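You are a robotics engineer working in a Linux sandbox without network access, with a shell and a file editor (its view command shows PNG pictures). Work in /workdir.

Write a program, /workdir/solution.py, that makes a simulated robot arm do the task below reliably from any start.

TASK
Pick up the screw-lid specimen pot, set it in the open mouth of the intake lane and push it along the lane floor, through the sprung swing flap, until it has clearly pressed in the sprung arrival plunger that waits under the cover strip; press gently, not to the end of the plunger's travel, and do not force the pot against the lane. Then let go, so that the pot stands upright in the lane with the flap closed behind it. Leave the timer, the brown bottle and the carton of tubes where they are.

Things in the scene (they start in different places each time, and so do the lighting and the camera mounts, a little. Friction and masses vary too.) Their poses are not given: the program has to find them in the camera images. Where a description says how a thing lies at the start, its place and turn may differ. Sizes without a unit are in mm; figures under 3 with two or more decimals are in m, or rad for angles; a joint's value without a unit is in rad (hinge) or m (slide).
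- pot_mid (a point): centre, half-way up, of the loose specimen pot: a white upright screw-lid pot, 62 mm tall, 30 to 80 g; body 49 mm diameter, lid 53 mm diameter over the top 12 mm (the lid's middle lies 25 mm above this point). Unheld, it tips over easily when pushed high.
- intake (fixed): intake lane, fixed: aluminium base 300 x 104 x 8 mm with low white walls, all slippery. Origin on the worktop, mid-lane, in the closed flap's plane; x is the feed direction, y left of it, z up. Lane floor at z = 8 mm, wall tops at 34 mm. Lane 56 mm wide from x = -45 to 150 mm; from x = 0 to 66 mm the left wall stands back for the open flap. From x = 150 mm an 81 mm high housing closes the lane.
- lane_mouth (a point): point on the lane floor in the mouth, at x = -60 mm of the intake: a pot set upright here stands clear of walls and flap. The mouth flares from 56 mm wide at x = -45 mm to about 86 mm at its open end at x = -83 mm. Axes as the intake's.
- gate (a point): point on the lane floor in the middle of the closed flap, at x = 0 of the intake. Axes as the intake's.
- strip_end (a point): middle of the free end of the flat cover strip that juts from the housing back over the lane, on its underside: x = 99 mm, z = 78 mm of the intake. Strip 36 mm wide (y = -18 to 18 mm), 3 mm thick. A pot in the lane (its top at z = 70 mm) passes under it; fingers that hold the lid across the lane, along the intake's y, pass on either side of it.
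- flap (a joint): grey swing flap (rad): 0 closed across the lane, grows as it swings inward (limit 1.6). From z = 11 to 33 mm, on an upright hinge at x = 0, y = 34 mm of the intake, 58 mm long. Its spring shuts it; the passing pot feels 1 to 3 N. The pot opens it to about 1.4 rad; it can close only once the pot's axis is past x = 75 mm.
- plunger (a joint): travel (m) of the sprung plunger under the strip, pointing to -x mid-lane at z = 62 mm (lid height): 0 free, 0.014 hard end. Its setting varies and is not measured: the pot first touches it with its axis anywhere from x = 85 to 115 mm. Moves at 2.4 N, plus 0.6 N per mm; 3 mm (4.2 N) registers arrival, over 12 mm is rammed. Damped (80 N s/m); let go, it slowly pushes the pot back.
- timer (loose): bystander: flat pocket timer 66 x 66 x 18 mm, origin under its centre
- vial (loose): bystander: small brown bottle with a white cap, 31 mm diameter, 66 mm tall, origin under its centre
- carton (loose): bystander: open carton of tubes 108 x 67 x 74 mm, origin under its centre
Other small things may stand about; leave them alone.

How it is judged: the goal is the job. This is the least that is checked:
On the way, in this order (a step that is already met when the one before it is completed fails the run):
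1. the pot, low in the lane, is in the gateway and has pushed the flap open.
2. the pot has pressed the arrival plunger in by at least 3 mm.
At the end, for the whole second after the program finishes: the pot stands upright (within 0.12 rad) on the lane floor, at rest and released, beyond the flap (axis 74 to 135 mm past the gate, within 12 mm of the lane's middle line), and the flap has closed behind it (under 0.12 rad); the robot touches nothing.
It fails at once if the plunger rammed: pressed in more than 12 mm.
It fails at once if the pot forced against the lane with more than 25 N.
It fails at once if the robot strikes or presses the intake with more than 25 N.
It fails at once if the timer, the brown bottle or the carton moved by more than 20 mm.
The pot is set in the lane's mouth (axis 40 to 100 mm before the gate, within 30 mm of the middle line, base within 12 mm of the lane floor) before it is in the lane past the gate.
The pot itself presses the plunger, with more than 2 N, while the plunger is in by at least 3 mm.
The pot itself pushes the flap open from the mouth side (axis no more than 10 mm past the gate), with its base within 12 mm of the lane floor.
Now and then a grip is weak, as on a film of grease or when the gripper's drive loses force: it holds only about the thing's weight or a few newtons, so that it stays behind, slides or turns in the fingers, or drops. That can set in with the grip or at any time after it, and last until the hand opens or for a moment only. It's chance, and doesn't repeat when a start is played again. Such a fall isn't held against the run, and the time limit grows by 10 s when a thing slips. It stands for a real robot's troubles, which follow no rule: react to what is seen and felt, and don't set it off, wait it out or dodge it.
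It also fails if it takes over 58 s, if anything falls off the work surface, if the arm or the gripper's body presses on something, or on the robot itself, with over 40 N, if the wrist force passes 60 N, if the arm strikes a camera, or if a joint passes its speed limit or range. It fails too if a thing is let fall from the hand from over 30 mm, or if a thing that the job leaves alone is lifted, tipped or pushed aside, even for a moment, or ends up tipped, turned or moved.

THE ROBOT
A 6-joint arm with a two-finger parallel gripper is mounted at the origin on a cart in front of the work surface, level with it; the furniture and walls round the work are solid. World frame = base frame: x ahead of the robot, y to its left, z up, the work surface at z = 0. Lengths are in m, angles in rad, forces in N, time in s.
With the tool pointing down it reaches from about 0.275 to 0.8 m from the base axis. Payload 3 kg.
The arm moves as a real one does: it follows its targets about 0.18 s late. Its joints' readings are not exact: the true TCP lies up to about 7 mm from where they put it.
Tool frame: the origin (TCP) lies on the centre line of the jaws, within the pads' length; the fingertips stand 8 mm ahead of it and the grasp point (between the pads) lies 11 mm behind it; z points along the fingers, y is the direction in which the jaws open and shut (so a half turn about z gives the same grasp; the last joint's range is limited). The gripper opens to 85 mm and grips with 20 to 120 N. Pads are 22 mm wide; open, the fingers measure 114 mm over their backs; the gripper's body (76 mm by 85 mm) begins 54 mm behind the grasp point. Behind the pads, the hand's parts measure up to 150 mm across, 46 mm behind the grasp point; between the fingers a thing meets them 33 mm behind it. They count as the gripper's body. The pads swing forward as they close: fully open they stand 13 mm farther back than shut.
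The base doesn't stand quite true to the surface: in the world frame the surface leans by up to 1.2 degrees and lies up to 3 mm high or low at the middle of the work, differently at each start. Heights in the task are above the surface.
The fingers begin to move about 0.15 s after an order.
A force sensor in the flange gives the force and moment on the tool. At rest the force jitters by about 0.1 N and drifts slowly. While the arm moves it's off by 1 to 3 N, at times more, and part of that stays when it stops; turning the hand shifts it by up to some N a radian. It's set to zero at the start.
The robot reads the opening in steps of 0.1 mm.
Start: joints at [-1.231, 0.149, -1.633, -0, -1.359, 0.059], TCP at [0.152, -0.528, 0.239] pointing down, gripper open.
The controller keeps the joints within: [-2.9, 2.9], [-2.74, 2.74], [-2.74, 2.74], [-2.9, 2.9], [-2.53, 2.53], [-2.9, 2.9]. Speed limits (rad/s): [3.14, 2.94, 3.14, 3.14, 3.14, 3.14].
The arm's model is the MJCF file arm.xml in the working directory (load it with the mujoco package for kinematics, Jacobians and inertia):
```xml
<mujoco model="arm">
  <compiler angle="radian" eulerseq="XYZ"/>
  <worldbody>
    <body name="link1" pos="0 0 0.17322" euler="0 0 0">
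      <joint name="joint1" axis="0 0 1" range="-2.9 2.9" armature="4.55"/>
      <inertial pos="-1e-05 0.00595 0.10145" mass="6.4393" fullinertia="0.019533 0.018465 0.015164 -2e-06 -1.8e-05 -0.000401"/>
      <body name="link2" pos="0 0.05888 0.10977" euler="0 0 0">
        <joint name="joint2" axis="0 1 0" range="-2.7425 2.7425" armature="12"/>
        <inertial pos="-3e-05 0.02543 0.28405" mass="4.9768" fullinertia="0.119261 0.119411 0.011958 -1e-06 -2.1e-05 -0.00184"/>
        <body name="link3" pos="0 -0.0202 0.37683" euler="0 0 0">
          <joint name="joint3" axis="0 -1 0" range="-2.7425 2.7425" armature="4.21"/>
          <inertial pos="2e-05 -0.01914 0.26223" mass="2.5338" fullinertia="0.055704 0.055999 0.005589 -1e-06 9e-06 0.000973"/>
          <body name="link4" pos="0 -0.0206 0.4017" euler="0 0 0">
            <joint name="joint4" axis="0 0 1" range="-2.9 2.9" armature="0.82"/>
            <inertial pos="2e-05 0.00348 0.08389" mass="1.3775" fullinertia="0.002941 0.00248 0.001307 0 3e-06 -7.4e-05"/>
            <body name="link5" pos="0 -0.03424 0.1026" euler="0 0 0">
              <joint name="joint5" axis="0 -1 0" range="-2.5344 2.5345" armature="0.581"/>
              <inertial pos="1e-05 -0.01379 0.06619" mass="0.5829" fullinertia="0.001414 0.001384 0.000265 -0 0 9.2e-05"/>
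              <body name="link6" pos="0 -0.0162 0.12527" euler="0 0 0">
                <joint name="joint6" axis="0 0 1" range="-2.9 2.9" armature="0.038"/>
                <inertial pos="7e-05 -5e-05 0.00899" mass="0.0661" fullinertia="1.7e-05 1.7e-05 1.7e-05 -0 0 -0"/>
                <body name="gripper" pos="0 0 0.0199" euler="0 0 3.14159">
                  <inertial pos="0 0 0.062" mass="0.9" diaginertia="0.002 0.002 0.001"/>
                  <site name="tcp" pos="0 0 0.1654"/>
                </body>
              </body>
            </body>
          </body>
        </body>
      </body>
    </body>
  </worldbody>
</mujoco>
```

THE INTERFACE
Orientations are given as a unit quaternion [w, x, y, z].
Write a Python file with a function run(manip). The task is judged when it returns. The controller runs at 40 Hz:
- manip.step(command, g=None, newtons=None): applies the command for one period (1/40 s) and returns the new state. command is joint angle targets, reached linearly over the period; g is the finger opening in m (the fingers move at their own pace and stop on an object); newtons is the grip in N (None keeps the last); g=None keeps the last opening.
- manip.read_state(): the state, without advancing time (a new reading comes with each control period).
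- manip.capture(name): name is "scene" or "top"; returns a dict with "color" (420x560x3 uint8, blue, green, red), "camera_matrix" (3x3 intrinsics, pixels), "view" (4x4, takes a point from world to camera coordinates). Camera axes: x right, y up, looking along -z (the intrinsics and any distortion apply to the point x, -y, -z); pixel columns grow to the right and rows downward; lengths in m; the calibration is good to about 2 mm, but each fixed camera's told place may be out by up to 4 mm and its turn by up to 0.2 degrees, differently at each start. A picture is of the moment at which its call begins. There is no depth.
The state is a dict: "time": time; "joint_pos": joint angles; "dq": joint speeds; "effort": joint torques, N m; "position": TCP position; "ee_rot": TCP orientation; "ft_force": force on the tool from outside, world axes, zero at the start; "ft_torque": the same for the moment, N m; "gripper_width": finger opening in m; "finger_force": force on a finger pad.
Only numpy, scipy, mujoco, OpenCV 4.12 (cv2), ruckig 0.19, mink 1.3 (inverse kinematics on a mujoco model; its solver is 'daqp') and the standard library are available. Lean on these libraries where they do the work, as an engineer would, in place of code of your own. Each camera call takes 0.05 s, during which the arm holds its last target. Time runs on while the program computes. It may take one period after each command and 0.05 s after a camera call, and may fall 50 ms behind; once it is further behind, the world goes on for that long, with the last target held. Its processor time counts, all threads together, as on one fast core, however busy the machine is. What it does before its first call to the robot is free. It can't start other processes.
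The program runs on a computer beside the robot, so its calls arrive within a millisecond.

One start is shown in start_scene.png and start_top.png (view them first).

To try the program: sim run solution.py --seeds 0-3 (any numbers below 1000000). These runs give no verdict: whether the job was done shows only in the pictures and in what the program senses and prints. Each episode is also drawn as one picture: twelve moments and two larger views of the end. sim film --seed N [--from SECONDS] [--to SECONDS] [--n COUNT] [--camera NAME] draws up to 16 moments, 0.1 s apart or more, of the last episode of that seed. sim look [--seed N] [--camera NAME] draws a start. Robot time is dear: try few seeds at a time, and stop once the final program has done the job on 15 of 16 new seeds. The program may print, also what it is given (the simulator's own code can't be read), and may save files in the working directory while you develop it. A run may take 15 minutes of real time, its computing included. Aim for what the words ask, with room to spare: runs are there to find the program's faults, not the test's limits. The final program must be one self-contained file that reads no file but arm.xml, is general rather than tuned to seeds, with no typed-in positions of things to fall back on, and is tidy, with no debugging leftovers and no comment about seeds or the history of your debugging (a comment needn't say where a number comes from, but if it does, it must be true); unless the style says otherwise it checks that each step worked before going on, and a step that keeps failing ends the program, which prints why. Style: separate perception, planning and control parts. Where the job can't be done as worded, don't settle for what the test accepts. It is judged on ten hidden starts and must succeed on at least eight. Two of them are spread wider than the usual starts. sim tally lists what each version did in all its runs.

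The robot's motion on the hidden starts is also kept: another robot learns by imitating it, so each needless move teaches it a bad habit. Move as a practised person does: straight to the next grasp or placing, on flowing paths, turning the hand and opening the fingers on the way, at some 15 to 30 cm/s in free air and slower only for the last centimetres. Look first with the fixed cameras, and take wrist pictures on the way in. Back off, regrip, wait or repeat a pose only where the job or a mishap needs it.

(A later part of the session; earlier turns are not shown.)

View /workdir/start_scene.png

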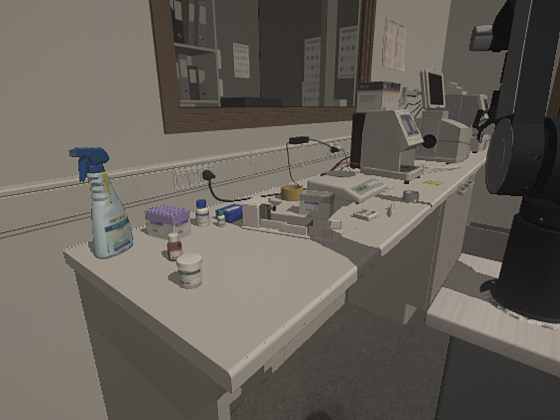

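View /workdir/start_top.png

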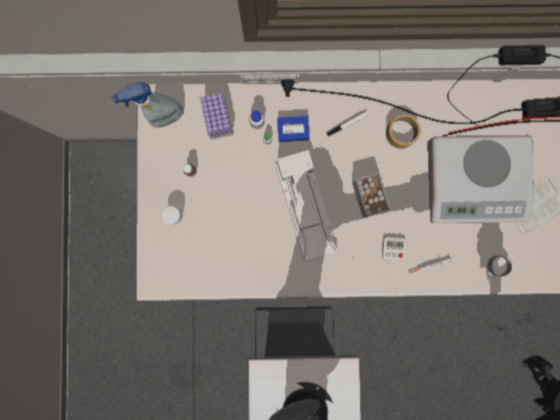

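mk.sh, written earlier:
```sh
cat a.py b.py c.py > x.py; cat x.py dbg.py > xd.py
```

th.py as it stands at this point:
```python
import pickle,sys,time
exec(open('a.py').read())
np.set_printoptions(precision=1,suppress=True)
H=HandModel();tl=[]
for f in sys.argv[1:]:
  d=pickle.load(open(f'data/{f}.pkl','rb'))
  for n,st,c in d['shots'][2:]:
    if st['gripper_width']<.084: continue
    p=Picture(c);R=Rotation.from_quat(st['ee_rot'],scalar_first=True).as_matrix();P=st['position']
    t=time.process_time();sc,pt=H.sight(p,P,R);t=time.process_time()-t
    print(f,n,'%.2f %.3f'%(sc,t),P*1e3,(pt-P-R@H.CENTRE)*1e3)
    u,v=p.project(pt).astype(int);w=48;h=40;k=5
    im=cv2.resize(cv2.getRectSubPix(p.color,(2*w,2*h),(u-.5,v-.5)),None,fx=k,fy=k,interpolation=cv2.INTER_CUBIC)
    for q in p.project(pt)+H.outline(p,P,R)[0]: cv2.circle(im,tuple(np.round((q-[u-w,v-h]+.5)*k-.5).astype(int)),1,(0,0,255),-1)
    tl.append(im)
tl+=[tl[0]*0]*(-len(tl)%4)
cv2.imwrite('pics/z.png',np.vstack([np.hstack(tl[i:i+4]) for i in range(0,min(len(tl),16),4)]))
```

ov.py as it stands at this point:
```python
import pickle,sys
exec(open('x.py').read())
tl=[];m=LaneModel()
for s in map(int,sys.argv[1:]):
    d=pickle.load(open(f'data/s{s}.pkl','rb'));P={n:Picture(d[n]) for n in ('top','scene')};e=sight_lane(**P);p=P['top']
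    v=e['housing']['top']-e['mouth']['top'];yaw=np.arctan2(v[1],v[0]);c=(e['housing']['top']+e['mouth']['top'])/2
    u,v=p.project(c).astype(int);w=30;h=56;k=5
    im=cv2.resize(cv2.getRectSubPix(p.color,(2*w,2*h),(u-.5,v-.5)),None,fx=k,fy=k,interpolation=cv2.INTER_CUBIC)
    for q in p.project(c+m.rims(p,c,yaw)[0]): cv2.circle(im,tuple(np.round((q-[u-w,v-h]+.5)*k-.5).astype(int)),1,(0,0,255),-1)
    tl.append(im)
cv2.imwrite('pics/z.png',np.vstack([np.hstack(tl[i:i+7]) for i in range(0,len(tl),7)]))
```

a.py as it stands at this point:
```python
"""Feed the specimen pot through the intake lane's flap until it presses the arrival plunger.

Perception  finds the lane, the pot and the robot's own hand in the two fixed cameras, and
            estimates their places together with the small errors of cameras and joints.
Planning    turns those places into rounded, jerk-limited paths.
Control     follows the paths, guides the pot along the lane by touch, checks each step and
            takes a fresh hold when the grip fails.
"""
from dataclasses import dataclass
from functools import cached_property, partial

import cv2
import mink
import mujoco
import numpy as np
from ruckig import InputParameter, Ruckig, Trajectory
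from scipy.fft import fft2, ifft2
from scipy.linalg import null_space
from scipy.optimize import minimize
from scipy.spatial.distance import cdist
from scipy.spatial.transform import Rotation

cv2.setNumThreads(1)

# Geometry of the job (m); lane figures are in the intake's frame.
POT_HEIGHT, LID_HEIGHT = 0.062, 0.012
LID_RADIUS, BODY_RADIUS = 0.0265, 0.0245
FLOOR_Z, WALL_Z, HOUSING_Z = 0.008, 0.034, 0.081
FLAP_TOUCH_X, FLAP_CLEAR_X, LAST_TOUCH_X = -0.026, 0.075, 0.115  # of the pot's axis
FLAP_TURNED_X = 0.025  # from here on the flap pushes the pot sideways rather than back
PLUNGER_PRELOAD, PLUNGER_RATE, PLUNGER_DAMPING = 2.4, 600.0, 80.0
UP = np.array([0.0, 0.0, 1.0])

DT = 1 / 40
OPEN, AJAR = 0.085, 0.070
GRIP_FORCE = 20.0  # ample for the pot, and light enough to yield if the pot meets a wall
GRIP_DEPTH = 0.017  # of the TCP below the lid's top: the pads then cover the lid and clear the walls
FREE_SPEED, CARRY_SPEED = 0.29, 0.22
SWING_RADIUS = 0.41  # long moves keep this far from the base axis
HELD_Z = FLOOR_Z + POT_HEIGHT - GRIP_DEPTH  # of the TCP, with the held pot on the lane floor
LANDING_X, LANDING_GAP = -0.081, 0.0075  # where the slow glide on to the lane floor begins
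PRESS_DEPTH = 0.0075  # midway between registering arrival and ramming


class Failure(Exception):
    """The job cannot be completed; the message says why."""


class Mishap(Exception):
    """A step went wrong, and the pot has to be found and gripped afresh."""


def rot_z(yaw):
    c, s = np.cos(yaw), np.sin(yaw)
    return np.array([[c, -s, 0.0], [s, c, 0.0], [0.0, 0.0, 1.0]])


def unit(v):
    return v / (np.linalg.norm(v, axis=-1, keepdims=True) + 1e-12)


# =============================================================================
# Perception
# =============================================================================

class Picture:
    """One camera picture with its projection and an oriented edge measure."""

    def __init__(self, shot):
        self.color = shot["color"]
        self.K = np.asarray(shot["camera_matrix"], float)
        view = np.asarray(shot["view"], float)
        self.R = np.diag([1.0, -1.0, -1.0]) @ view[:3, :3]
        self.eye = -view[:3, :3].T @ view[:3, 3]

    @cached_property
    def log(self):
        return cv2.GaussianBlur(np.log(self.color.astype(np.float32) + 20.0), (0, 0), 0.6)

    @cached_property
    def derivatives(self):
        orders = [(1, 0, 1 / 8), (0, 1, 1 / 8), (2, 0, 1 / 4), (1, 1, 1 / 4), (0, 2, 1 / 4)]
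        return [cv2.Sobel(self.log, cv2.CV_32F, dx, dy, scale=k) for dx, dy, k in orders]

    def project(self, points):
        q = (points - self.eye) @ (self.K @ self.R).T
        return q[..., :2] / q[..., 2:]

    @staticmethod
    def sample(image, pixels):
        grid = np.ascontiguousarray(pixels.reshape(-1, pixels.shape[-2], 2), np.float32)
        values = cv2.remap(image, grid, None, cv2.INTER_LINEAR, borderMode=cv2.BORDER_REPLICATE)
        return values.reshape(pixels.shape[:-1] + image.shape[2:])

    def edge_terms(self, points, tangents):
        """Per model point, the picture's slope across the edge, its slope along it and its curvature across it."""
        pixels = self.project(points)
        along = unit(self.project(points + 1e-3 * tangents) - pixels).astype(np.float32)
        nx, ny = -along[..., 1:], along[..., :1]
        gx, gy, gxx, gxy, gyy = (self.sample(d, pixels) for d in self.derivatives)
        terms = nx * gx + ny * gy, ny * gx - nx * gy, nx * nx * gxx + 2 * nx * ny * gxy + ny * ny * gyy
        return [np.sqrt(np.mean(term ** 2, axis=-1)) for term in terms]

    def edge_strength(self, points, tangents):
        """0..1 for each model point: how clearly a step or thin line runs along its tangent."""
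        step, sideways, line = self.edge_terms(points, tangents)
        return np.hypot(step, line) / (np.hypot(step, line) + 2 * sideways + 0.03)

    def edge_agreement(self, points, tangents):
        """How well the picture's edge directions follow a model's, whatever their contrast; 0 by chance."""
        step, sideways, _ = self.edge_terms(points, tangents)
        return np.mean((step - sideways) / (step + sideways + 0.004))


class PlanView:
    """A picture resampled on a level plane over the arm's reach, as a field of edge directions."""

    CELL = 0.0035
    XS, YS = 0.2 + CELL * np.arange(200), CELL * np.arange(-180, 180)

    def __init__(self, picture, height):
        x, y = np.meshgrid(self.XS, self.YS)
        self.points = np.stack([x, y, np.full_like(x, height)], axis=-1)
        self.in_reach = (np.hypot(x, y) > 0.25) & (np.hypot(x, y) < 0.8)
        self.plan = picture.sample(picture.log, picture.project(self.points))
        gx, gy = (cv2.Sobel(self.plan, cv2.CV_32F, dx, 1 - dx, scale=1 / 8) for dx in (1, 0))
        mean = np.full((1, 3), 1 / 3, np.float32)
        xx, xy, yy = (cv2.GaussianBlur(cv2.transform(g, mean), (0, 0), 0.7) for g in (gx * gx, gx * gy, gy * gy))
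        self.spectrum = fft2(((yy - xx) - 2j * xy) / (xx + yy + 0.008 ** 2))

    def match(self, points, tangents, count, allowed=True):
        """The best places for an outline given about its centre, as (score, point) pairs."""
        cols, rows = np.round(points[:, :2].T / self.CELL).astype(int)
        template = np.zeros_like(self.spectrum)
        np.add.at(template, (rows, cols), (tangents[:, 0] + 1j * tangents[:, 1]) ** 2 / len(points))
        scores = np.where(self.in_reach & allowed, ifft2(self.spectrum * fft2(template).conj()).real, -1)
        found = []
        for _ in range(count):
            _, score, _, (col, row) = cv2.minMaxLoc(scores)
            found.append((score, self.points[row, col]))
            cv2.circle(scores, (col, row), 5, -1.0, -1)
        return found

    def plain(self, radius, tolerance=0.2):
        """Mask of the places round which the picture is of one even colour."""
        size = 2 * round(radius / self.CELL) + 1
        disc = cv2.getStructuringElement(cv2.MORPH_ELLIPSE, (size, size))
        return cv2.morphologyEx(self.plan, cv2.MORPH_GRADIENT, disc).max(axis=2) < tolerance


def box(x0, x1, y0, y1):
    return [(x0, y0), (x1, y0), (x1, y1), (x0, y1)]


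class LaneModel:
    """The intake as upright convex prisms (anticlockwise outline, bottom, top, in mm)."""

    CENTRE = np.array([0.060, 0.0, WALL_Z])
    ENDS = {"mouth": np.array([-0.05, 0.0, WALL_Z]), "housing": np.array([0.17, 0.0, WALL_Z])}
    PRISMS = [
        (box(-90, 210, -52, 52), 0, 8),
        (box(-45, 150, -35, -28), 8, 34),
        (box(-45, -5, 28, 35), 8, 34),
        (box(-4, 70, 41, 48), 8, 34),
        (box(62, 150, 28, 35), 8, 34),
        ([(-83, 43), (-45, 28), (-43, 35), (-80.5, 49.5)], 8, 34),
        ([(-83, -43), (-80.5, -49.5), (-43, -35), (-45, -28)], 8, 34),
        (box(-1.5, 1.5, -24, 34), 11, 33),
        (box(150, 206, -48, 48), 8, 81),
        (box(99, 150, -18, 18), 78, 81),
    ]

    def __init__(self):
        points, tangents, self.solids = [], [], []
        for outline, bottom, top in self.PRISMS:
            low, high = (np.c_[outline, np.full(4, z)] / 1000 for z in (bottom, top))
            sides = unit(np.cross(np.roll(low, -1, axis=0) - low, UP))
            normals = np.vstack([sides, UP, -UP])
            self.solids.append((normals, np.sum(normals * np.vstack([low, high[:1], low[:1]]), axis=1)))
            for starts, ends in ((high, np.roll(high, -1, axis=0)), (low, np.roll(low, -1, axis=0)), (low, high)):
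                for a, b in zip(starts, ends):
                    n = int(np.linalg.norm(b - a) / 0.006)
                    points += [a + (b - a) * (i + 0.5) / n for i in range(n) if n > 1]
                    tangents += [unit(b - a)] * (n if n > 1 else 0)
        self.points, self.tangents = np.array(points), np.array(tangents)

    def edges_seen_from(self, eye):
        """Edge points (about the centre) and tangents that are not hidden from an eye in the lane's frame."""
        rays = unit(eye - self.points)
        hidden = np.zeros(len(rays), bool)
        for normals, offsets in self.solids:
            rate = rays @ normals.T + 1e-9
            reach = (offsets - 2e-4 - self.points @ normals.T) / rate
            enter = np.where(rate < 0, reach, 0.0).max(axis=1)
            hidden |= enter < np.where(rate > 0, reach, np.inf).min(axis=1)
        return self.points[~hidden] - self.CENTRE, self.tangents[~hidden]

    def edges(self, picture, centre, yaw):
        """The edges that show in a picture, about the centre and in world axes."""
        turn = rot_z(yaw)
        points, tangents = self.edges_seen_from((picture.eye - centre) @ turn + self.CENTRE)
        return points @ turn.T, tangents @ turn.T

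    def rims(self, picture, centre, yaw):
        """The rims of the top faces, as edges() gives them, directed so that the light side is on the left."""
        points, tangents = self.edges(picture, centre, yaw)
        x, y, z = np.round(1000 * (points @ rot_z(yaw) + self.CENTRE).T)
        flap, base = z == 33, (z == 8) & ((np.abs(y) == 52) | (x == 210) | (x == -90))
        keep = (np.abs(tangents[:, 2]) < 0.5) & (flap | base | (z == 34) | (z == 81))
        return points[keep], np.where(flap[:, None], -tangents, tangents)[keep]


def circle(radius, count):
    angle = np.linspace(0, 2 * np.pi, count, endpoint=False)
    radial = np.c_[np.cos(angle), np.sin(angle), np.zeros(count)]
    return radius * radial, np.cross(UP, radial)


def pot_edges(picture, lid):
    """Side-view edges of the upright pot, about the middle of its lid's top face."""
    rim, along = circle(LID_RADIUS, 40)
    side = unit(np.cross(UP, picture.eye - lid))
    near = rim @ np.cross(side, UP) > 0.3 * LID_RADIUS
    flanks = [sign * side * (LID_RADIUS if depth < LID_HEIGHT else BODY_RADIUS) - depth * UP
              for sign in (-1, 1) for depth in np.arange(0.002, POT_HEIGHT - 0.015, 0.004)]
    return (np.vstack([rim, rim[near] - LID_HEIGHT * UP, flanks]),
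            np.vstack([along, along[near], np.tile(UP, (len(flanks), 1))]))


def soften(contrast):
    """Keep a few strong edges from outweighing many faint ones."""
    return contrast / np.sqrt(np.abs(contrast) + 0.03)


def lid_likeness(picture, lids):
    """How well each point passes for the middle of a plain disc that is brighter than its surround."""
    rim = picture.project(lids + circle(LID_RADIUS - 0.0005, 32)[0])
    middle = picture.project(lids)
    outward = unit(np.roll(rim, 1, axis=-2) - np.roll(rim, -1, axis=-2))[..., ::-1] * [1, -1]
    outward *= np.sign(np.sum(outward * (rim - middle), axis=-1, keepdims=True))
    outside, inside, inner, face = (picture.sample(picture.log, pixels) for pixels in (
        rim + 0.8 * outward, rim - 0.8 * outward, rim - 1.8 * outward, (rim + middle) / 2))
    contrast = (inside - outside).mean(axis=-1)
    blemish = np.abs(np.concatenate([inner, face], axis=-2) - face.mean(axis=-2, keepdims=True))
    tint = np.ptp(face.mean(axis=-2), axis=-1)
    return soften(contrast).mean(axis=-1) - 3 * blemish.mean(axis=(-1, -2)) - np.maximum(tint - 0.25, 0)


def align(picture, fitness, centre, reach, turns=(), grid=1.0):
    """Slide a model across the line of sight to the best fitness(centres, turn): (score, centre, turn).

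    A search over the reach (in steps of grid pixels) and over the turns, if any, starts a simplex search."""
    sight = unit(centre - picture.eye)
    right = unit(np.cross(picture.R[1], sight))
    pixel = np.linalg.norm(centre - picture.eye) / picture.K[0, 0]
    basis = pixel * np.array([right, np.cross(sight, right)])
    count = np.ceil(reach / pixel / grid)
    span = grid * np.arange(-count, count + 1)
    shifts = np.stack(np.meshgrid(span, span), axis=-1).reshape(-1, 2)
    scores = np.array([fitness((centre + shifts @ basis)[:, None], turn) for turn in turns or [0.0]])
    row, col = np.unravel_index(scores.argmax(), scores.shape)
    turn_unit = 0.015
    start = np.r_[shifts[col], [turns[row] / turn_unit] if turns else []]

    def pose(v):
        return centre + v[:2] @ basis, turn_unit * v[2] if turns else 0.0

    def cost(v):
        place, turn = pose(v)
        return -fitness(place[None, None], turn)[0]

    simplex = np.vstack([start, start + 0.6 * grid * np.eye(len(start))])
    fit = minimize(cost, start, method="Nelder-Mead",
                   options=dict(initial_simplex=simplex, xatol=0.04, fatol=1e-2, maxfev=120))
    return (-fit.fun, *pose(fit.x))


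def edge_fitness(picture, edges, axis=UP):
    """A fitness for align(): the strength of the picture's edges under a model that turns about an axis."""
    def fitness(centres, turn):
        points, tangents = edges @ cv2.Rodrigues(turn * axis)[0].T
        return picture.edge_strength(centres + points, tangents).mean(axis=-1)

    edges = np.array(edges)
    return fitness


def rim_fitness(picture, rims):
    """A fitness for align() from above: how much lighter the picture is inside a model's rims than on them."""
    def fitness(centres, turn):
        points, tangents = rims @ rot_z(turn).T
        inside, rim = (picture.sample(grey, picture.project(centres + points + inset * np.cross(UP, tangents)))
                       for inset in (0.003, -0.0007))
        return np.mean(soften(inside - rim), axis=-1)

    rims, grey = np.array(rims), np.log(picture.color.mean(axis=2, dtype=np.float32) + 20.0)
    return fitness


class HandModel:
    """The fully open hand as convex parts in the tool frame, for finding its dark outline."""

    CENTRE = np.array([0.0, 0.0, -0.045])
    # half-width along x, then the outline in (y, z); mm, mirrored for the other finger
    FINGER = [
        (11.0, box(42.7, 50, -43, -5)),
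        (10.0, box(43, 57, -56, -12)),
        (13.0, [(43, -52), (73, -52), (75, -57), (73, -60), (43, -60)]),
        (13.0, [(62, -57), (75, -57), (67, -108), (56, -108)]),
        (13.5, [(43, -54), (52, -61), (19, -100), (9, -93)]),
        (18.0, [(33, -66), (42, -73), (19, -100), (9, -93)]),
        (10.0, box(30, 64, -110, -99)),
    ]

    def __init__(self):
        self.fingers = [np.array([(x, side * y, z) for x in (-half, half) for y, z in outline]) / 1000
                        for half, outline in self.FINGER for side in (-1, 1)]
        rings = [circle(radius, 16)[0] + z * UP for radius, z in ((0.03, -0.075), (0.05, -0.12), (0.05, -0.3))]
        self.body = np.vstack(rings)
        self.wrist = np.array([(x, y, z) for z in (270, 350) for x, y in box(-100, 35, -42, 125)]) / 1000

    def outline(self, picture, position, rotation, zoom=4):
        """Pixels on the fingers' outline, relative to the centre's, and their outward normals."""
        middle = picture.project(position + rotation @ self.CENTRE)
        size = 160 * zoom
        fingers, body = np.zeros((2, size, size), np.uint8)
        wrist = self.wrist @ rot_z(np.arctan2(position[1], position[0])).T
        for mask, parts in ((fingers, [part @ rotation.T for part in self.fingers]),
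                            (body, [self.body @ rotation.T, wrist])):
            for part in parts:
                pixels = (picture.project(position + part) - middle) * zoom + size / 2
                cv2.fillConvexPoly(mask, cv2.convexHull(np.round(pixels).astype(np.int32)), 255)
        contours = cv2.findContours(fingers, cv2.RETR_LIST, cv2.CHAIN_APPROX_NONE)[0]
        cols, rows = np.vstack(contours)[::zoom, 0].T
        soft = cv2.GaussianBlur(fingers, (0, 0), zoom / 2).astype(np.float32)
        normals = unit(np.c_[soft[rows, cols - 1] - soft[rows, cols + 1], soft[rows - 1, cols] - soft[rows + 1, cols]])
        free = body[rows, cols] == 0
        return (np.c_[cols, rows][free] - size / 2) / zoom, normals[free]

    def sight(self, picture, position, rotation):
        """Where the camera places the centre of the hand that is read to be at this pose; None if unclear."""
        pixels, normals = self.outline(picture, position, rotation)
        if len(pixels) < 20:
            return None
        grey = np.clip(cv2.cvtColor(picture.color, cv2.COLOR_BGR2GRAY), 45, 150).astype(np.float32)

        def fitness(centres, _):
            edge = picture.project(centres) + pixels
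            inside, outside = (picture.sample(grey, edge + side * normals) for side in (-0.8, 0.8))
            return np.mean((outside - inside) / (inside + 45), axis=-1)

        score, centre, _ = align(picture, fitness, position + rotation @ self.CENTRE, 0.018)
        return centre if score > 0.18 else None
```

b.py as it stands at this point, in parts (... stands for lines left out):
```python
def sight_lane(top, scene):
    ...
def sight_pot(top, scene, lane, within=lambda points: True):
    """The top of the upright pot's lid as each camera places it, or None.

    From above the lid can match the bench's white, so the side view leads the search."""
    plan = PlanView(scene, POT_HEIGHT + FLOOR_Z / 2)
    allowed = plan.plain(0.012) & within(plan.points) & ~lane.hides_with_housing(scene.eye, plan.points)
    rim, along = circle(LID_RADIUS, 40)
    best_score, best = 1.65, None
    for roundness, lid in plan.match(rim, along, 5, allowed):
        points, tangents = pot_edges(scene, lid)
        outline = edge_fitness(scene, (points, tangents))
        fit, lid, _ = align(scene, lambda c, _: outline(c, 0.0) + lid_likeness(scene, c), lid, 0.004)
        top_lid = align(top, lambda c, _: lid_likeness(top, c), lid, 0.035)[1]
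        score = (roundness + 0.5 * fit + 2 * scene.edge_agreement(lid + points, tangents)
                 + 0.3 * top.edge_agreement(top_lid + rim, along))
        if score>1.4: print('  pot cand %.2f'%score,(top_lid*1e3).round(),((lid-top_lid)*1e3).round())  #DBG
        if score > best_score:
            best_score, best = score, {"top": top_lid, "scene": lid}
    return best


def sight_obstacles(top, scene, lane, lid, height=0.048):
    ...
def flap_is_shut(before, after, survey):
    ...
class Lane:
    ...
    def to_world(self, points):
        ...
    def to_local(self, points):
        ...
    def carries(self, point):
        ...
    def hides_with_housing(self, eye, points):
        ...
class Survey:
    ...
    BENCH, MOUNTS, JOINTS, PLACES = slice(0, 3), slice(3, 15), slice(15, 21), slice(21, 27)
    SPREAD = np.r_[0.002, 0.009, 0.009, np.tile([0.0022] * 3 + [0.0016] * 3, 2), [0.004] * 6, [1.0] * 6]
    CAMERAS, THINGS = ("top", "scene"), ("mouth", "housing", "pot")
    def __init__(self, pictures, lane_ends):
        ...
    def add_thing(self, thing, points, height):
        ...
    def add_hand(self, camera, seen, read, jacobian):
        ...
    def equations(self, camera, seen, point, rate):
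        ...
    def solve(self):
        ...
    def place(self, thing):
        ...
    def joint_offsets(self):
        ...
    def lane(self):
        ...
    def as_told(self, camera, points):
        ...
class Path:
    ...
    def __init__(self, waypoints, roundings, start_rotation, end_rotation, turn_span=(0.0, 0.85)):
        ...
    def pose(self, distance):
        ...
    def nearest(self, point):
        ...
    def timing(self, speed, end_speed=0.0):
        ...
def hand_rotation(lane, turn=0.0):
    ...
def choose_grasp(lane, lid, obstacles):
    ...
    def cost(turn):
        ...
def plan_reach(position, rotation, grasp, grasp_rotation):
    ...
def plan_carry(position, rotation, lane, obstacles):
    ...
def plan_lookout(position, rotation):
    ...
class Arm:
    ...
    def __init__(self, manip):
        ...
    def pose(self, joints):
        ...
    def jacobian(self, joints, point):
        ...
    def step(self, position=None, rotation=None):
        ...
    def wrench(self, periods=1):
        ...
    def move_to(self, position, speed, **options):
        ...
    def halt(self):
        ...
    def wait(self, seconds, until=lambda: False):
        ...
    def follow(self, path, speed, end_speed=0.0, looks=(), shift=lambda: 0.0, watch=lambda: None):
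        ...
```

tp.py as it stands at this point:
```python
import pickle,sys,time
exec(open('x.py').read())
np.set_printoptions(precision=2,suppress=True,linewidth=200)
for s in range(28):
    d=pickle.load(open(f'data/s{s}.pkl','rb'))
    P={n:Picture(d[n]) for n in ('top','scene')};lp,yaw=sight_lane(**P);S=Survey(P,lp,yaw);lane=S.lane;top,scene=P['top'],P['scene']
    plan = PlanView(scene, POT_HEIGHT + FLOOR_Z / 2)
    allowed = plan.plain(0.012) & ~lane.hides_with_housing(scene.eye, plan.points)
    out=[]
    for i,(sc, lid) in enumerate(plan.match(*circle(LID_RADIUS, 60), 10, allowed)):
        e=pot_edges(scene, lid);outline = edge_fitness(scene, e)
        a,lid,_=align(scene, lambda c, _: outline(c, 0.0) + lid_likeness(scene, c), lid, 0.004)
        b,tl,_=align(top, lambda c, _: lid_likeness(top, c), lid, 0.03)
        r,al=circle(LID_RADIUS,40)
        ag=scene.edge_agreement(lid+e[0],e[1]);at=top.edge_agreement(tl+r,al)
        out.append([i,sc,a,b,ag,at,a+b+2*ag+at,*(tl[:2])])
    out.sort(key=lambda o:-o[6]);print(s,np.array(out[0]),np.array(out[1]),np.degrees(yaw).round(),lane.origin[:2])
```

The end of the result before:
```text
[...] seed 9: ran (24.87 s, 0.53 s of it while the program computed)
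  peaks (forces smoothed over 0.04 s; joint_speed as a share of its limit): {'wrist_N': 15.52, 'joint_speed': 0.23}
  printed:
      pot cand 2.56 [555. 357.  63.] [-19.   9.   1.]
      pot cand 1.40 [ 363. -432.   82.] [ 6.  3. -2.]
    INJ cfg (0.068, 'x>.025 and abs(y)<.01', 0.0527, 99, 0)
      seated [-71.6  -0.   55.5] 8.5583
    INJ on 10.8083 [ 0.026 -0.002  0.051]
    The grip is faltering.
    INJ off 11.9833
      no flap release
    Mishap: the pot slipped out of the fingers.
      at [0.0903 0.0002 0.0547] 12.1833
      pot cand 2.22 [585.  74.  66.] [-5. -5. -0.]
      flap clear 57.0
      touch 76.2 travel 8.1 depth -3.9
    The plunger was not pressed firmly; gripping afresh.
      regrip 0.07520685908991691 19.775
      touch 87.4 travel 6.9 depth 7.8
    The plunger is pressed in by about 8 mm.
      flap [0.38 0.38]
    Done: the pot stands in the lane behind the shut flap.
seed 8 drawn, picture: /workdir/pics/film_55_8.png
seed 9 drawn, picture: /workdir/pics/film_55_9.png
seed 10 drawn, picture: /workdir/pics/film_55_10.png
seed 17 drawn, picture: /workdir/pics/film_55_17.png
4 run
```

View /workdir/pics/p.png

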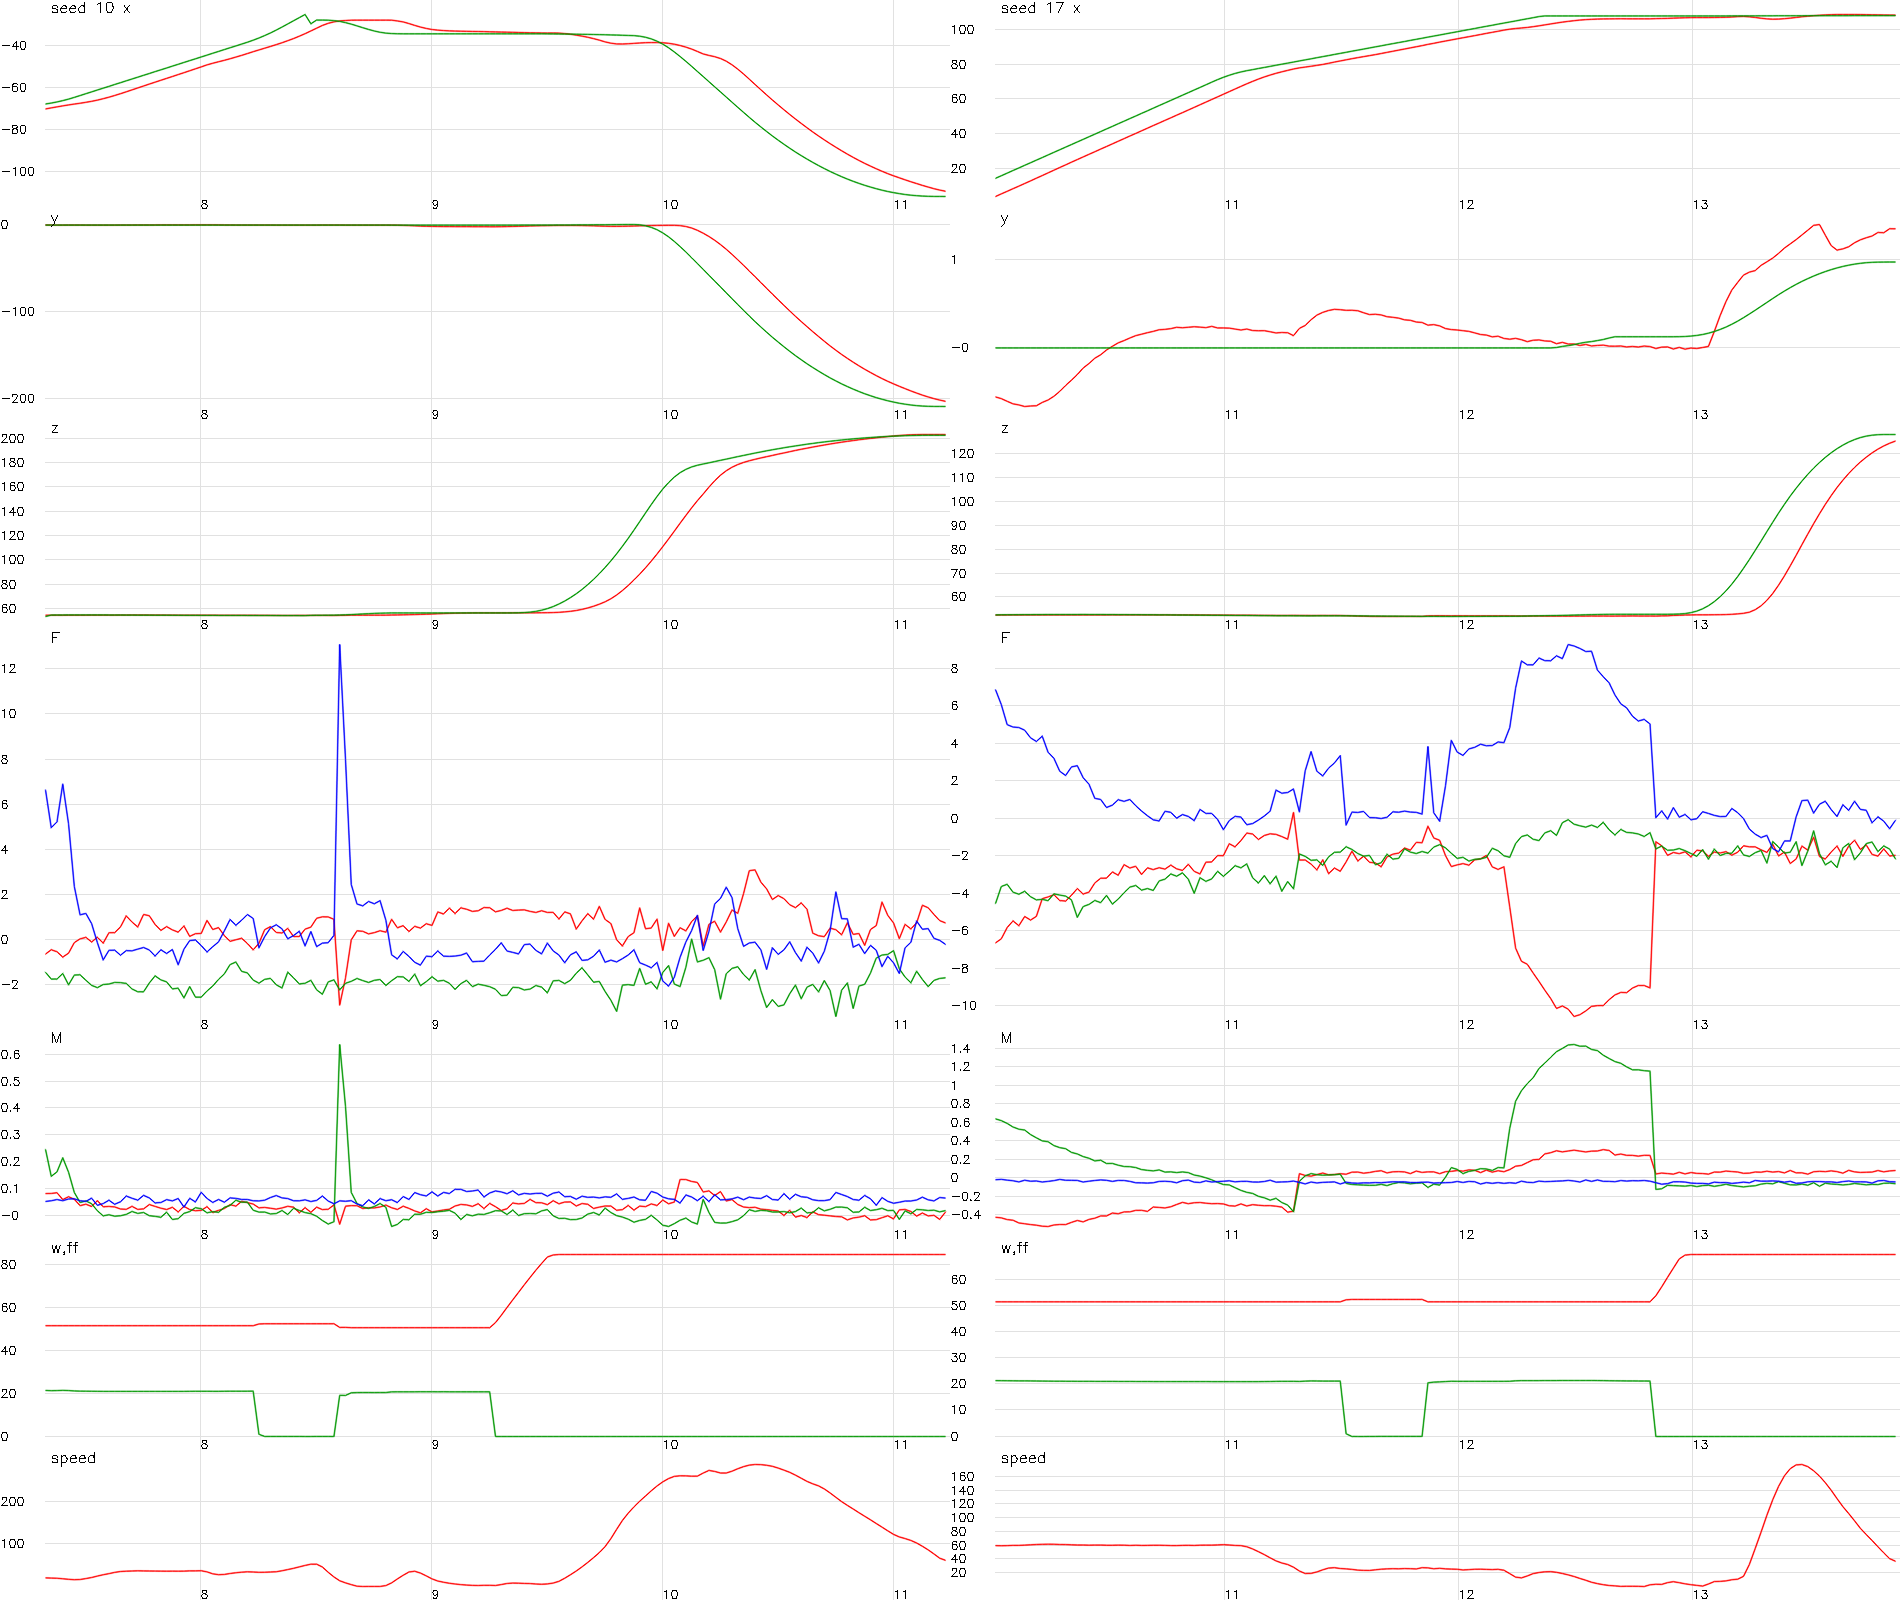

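```bash
cd /workdir; for s in 8 9 10; do cp data/s$s.pkl data/r$s.pkl; done; cat > tr.py <<'E'
import pickle,sys,time
exec(open('x.py').read().replace('score>1.4','score>1.0'))
rows=[]
for f in sys.argv[1:]:
    d=pickle.load(open(f'data/{f}.pkl','rb'));P0={n:Picture(d[n]) for n in ('top','scene')};S=Survey(P0,sight_lane(**P0));lane=S.lane
    sh=d['shots'];i=[k for k in range(5,len(sh)) if sh[k][0]=='top'][0];P={sh[k][0]:Picture(sh[k][2]) for k in (i,i+1)}
    print(f,lane.origin);c=lane.to_world([0,0,.04]);r=sight_pot(**P,lane=lane,within=lambda p:np.linalg.norm(p-c,axis=-1)<.25);row=[]
    for n,p in P.items():
        u,v=p.project(c).astype(int);w=60;h=45;k=7
        im=cv2.resize(cv2.getRectSubPix(p.color,(2*w,2*h),(u-.5,v-.5)),None,fx=k,fy=k,interpolation=cv2.INTER_CUBIC)
        if r:
          for q in p.project(r[n]+circle(LID_RADIUS,30)[0]): cv2.circle(im,tuple(np.round((q-[u-w,v-h]+.5)*k-.5).astype(int)),1,(0,0,255),-1)
        row.append(im)
    rows.append(np.hstack(row))
cv2.imwrite('pics/z.png',np.vstack(rows))
E
python tr.py r8 r9 r10
```

View /workdir/pics/z.png

```text
  lane 0.62 0.17 0.66 yaw 9.81 pitch 2.2 [548.  143.9  33.9]
r8 [4.89422642e-01 1.33875335e-01 1.22642937e-04]
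  pot cand 1.84 [417. 123.  66.] [ 13. -16.  -1.]
  pot cand 1.30 [656. 261.  51.] [ 34. -16.   3.]
  lane 0.44 0.12 0.69 yaw 9.47 pitch 5.4 [587.2  77.7  33.6]
r9 [ 0.52290879  0.0654353  -0.00147768]
  pot cand 2.22 [585.  74.  66.] [-5. -5. -0.]
  pot cand 1.00 [363. 174.  74.] [ 44. -39.  -4.]
  pot cand 1.14 [573.  -3.  66.] [ 10. -32.   3.]
  lane 0.72 0.23 0.63 yaw -11.99 pitch 14.2 [552.3  14.6  33.9]
r10 [ 4.93529667e-01  2.68510827e-02 -4.35479427e-04]
  pot cand 1.16 [358. 117.  66.] [-6. 21.  2.]
  pot cand 1.38 [ 534. -148.   79.] [-11.  16.  -2.]
```

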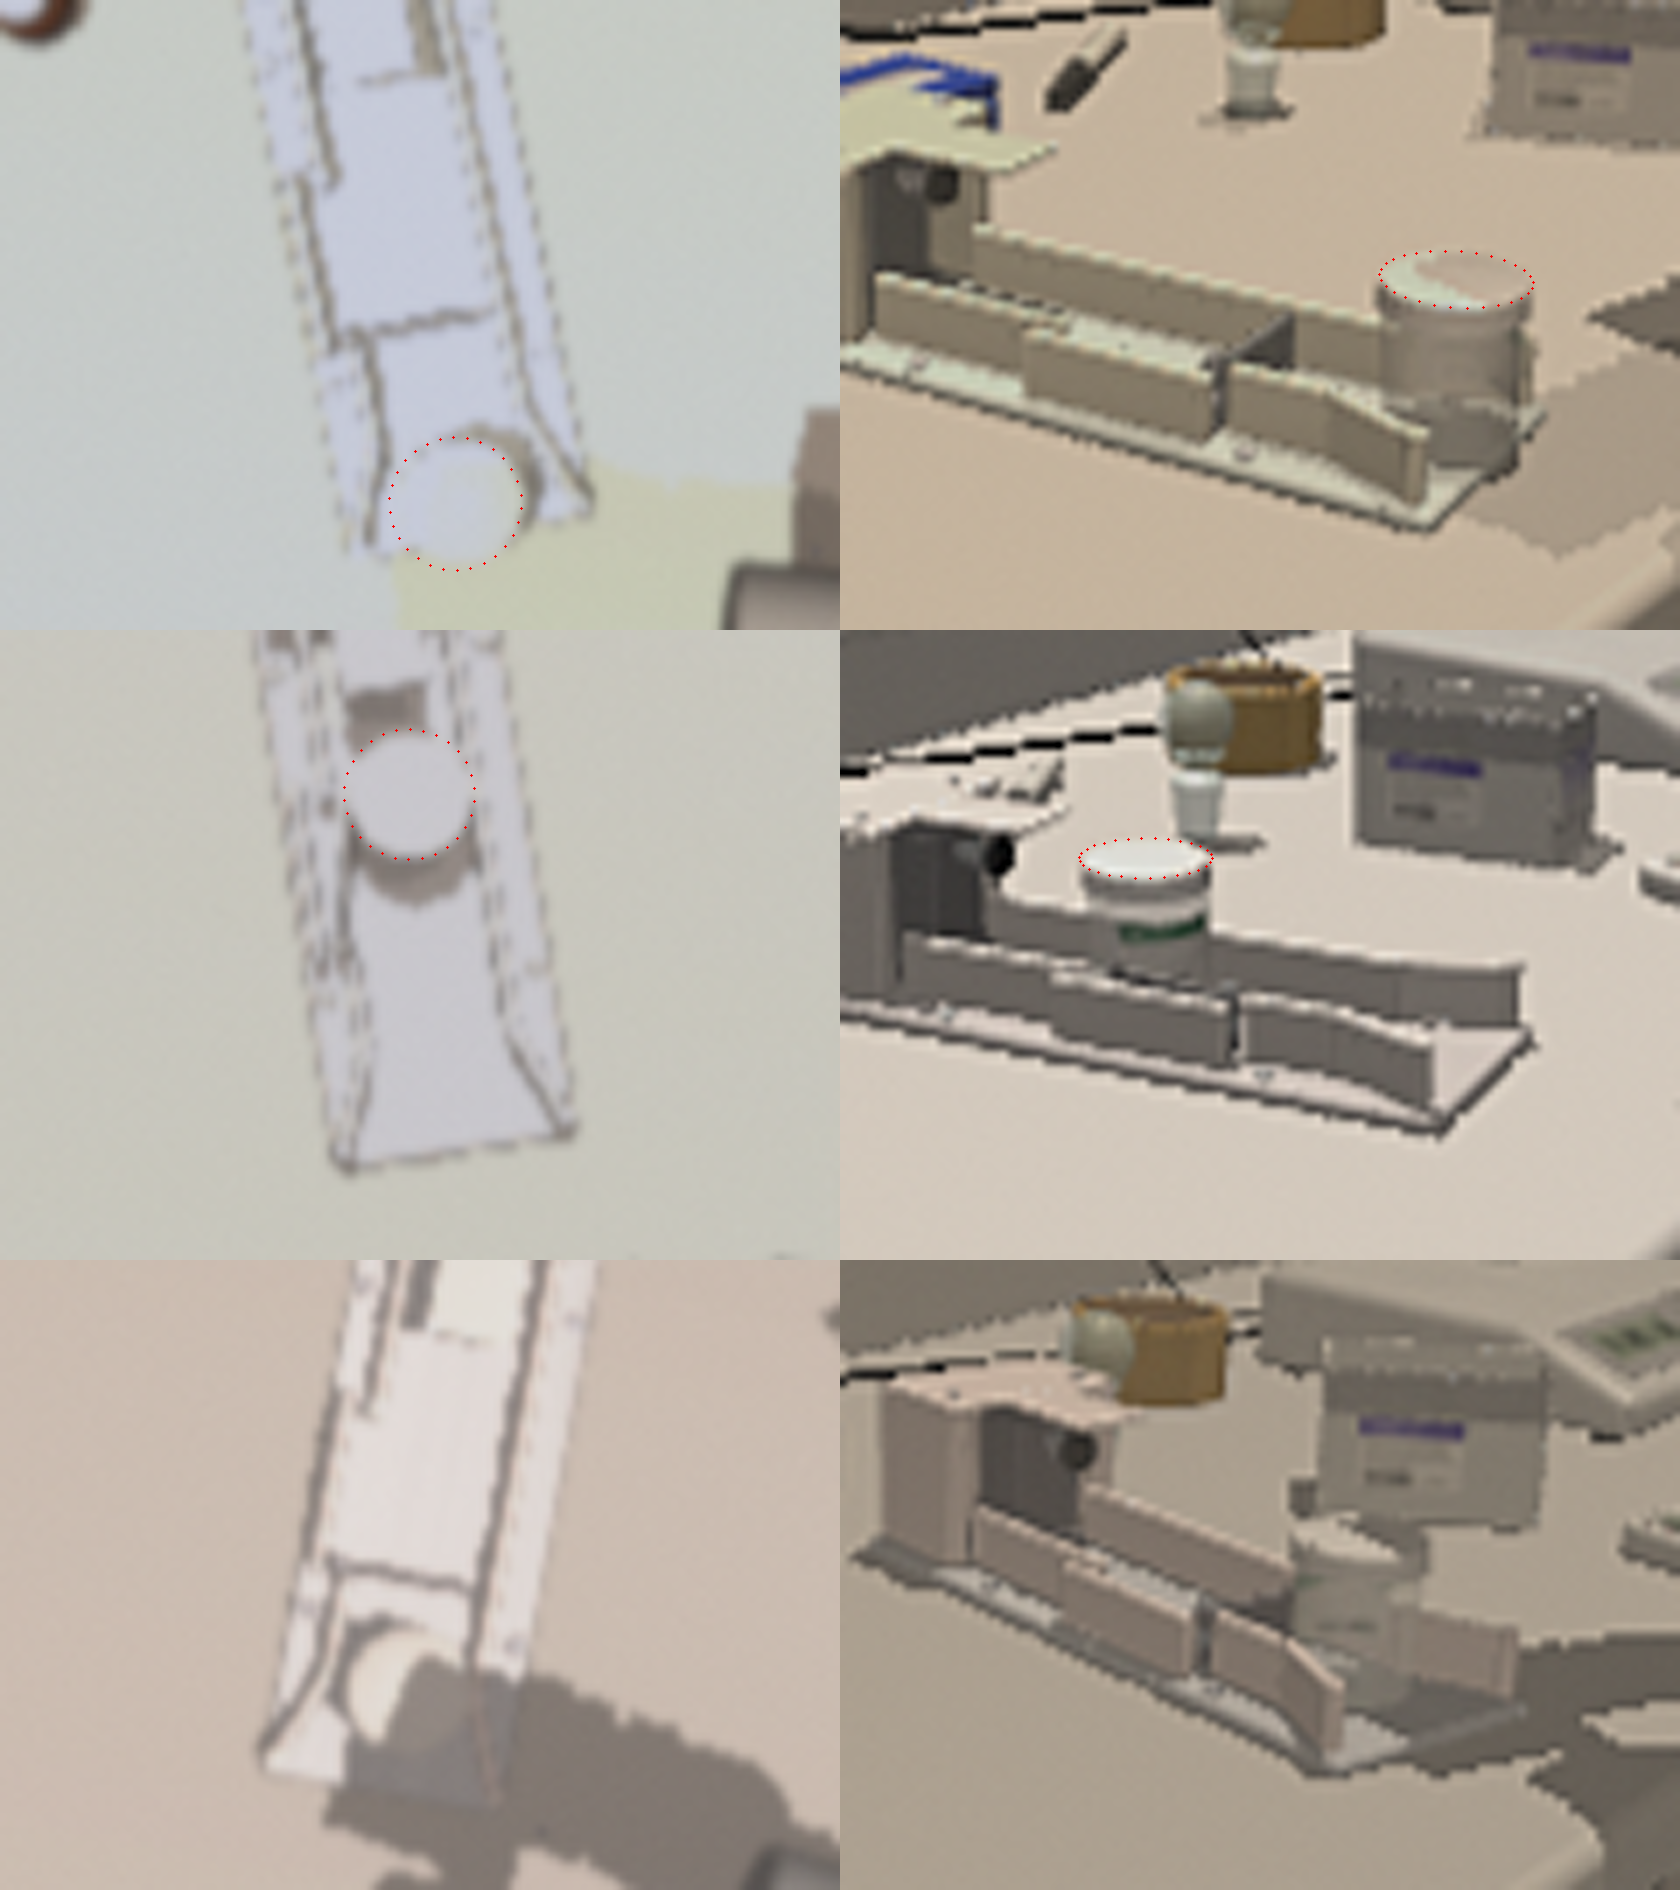

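```bash
cd /workdir; python - <<'E'
a=open('a.py').read()
a=a.replace('''    blemish = np.abs(np.concatenate([inner, face], axis=-2) - face.mean(axis=-2, keepdims=True))
''','''    blemish = np.minimum(np.abs(inner - face), 0.2)  # along each spoke, so that a shadow's edge costs little
''')
open('a.py','w').write(a)
b=open('b.py').read()
b=b.replace("allowed = plan.plain(0.012) & within","allowed = within").replace("plan.match(rim, along, 5, allowed)","plan.match(rim, along, 6, allowed)")
open('b.py','w').write(b)
E
sh mk.sh; python tr.py r8 r9 r10; cat > tp.py <<'E'
import pickle,sys,time,io,contextlib,re
exec(open('x.py').read().replace('score>1.4','score>1.0'))
for s in map(int,sys.argv[1:]):
    d=pickle.load(open(f'data/s{s}.pkl','rb'))
    def go(d,lane=None):
        P={n:Picture(d[n]) for n in ('top','scene')};o=io.StringIO()
        with contextlib.redirect_stdout(io.StringIO()): lane=lane or Survey(P,sight_lane(**P)).lane
        with contextlib.redirect_stdout(o): r=sight_pot(**P,lane=lane)
        return r,sorted(re.findall(r'cand (\S+) (\[.*?\])',o.getvalue()))[::-1][:2],P,lane
    r,sc,P,lane=go(d);out=[]
    rng=np.random.default_rng(s)
    for k in range(2):
        a=rng.uniform(0,6.28);off=rng.uniform(-.015,.015);e={}
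        for n,p in P.items():
            u=np.array([np.cos(a),np.sin(a),0]);v=np.cross(UP,u);c=r[n]+off*u
            m=np.zeros((420,560),np.float32);cv2.fillConvexPoly(m,np.int32(p.project(np.array([c+.07*v,c-.07*v,c-.07*v+.09*u,c+.07*v+.09*u]))),1)
            e[n]=dict(d[n],color=np.uint8(p.color*(1-.4*cv2.GaussianBlur(m,(0,0),.6))[...,None]))
        r2,sc2,_,_=go(e,lane);out.append((sc2[0][0],None if r2 is None else [round(1e3*np.linalg.norm(P[n].project(r2[n])-P[n].project(r[n]))/1e3,1).item() for n in P]))
    print(s,sc,out)
E
python tp.py $(seq 0 27)
```

```text
  lane 0.62 0.17 0.66 yaw 9.81 pitch 2.2 [548.  143.9  33.9]
r8 [4.89422642e-01 1.33875335e-01 1.22642937e-04]
  pot cand 1.66 [416. 123.  65.] [ 14. -15.  -1.]
  pot cand 1.23 [744.  33.  58.] [-15.  50.  -3.]
  pot cand 1.30 [659. 263.  52.] [ 31. -19.   3.]
  lane 0.44 0.12 0.69 yaw 9.47 pitch 5.4 [587.2  77.7  33.6]
r9 [ 0.52290879  0.0654353  -0.00147768]
  pot cand 2.21 [585.  74.  67.] [-4. -5. -0.]
  pot cand 1.15 [ 603. -155.   65.] [-39.  38.  -8.]
  pot cand 1.22 [783. -45.  83.] [-34.  30.  -9.]
  pot cand 1.18 [ 656. -123.   61.] [-39.  39.  -8.]
  pot cand 1.58 [ 767. -106.   85.] [-42.  21. -10.]
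  lane 0.72 0.23 0.63 yaw -11.99 pitch 14.2 [552.3  14.6  33.9]
r10 [ 4.93529667e-01  2.68510827e-02 -4.35479427e-04]
  pot cand 1.27 [744.  71.  67.] [-20.  23.  -3.]
  pot cand 1.26 [ 533. -152.   59.] [-14.  28.  -4.]
  pot cand 1.26 [448.  35.  68.] [  8. -14.   0.]
  pot cand 1.05 [357. -70.  60.] [  5. -21.   2.]
0 [('2.31', '[558. 378.  68.]'), ('1.42', '[745.  67.  67.]')] [('1.92', [0.7, 0.3]), ('1.42', None)]
1 [('2.41', '[464. 246.  65.]'), ('1.66', '[736.  83.  67.]')] [('1.83', [10.3, 0.5]), ('1.77', [10.4, 0.5])]
2 [('1.96', '[482. 372.  64.]'), ('1.12', '[ 608. -132.   58.]')] [('1.49', None), ('1.36', None)]
3 [('2.51', '[422. 358.  62.]'), ('1.41', '[743.  41.  64.]')] [('1.94', [0.4, 0.4]), ('2.13', [0.1, 0.2])]
4 [('2.27', '[485. 403.  66.]'), ('1.31', '[738.  70.  63.]')] [('1.97', [13.0, 0.6]), ('1.93', [17.2, 0.9])]
5 [('2.76', '[426. 276.  66.]'), ('1.59', '[ 358. -403.   85.]')] [('2.46', [7.0, 0.1]), ('2.39', [19.2, 0.8])]
6 [('2.30', '[541. 221.  66.]'), ('1.23', '[742.  34.  63.]')] [('1.23', None), ('1.23', None)]
7 [('2.43', '[445. 438.  66.]'), ('1.48', '[775. -47.  83.]')] [('1.99', [0.3, 0.1]), ('1.94', [0.4, 0.2])]
8 [('2.53', '[491. 267.  66.]'), ('1.33', '[744.  33.  57.]')] [('2.32', [9.6, 0.1]), ('2.30', [0.5, 0.1])]
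9 [('2.57', '[556. 357.  64.]'), ('1.18', '[786. -45.  83.]')] [('2.36', [0.6, 0.5]), ('1.97', [0.5, 0.2])]
10 [('2.47', '[435. 217.  67.]'), ('1.27', '[744.  70.  67.]')] [('1.86', [0.3, 0.8]), ('1.88', [13.2, 0.5])]
11 [('2.13', '[367. 414.  61.]'), ('1.43', '[ 730. -235.   68.]')] [('1.75', [0.2, 0.1]), ('1.43', None)]
12 [('2.46', '[495. 370.  64.]'), ('1.31', '[ 605. -128.   77.]')] [('1.85', [10.3, 0.3]), ('1.81', [19.0, 0.3])]
13 [('2.62', '[485. 358.  65.]'), ('1.43', '[ 767. -214.   77.]')] [('2.18', [0.3, 0.2]), ('2.17', [0.4, 0.4])]
14 [('2.48', '[375. 228.  63.]'), ('1.48', '[ 793. -279.   73.]')] [('1.85', [11.6, 0.5]), ('1.83', [10.9, 0.2])]
15 [('2.28', '[498. 219.  61.]'), ('1.07', '[ 530. -134.   56.]')] [('2.01', [7.2, 0.2]), ('1.79', [35.3, 0.1])]
16 [('2.31', '[460. 320.  63.]'), ('1.32', '[ 358. -506.   92.]')] [('1.76', [0.6, 0.1]), ('1.91', [0.3, 0.3])]
17 [('2.65', '[417. 222.  66.]'), ('1.31', '[737.  70.  63.]')] [('2.07', [12.8, 0.6]), ('1.96', [0.4, 0.1])]
18 [('2.43', '[438. 282.  65.]'), ('1.20', '[ 784. -287.   74.]')] [('1.94', [0.2, 0.1]), ('1.80', [0.6, 0.6])]
19 [('2.52', '[445. 437.  66.]'), ('1.43', '[744.  41.  64.]')] [('2.22', [0.7, 0.3]), ('1.88', [1.2, 0.2])]
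20 [('2.57', '[413. 357.  62.]'), ('1.45', '[ 764. -109.   81.]')] [('1.45', None), ('2.07', [0.1, 0.0])]
21 [('2.37', '[520. 336.  66.]'), ('1.43', '[745.  83.  65.]')] [('2.04', [0.2, 0.2]), ('1.69', [17.1, 0.6])]
22 [('2.12', '[450. 434.  62.]'), ('1.25', '[743.  66.  68.]')] [('1.25', None), ('1.67', [0.6, 0.2])]
23 [('2.02', '[572. 276.  65.]'), ('1.37', '[706.  75.  58.]')] [('1.37', None), ('1.37', None)]
24 [('2.23', '[529. 371.  66.]'), ('1.49', '[ 357. -384.   79.]')] [('1.49', None), ('1.49', None)]
25 [('2.71', '[444. 170.  65.]'), ('1.30', '[682. 124.  62.]')] [('2.12', [1.1, 0.1]), ('2.31', [0.2, 0.4])]
26 [('2.31', '[425. 360.  60.]'), ('1.22', '[738.  72.  69.]')] [('1.72', [0.7, 0.9]), ('1.86', [0.3, 0.4])]
27 [('2.50', '[431. 422.  63.]'), ('1.49', '[743.  68.  67.]')] [('1.98', [0.8, 0.2]), ('2.05', [0.1, 0.1])]
```

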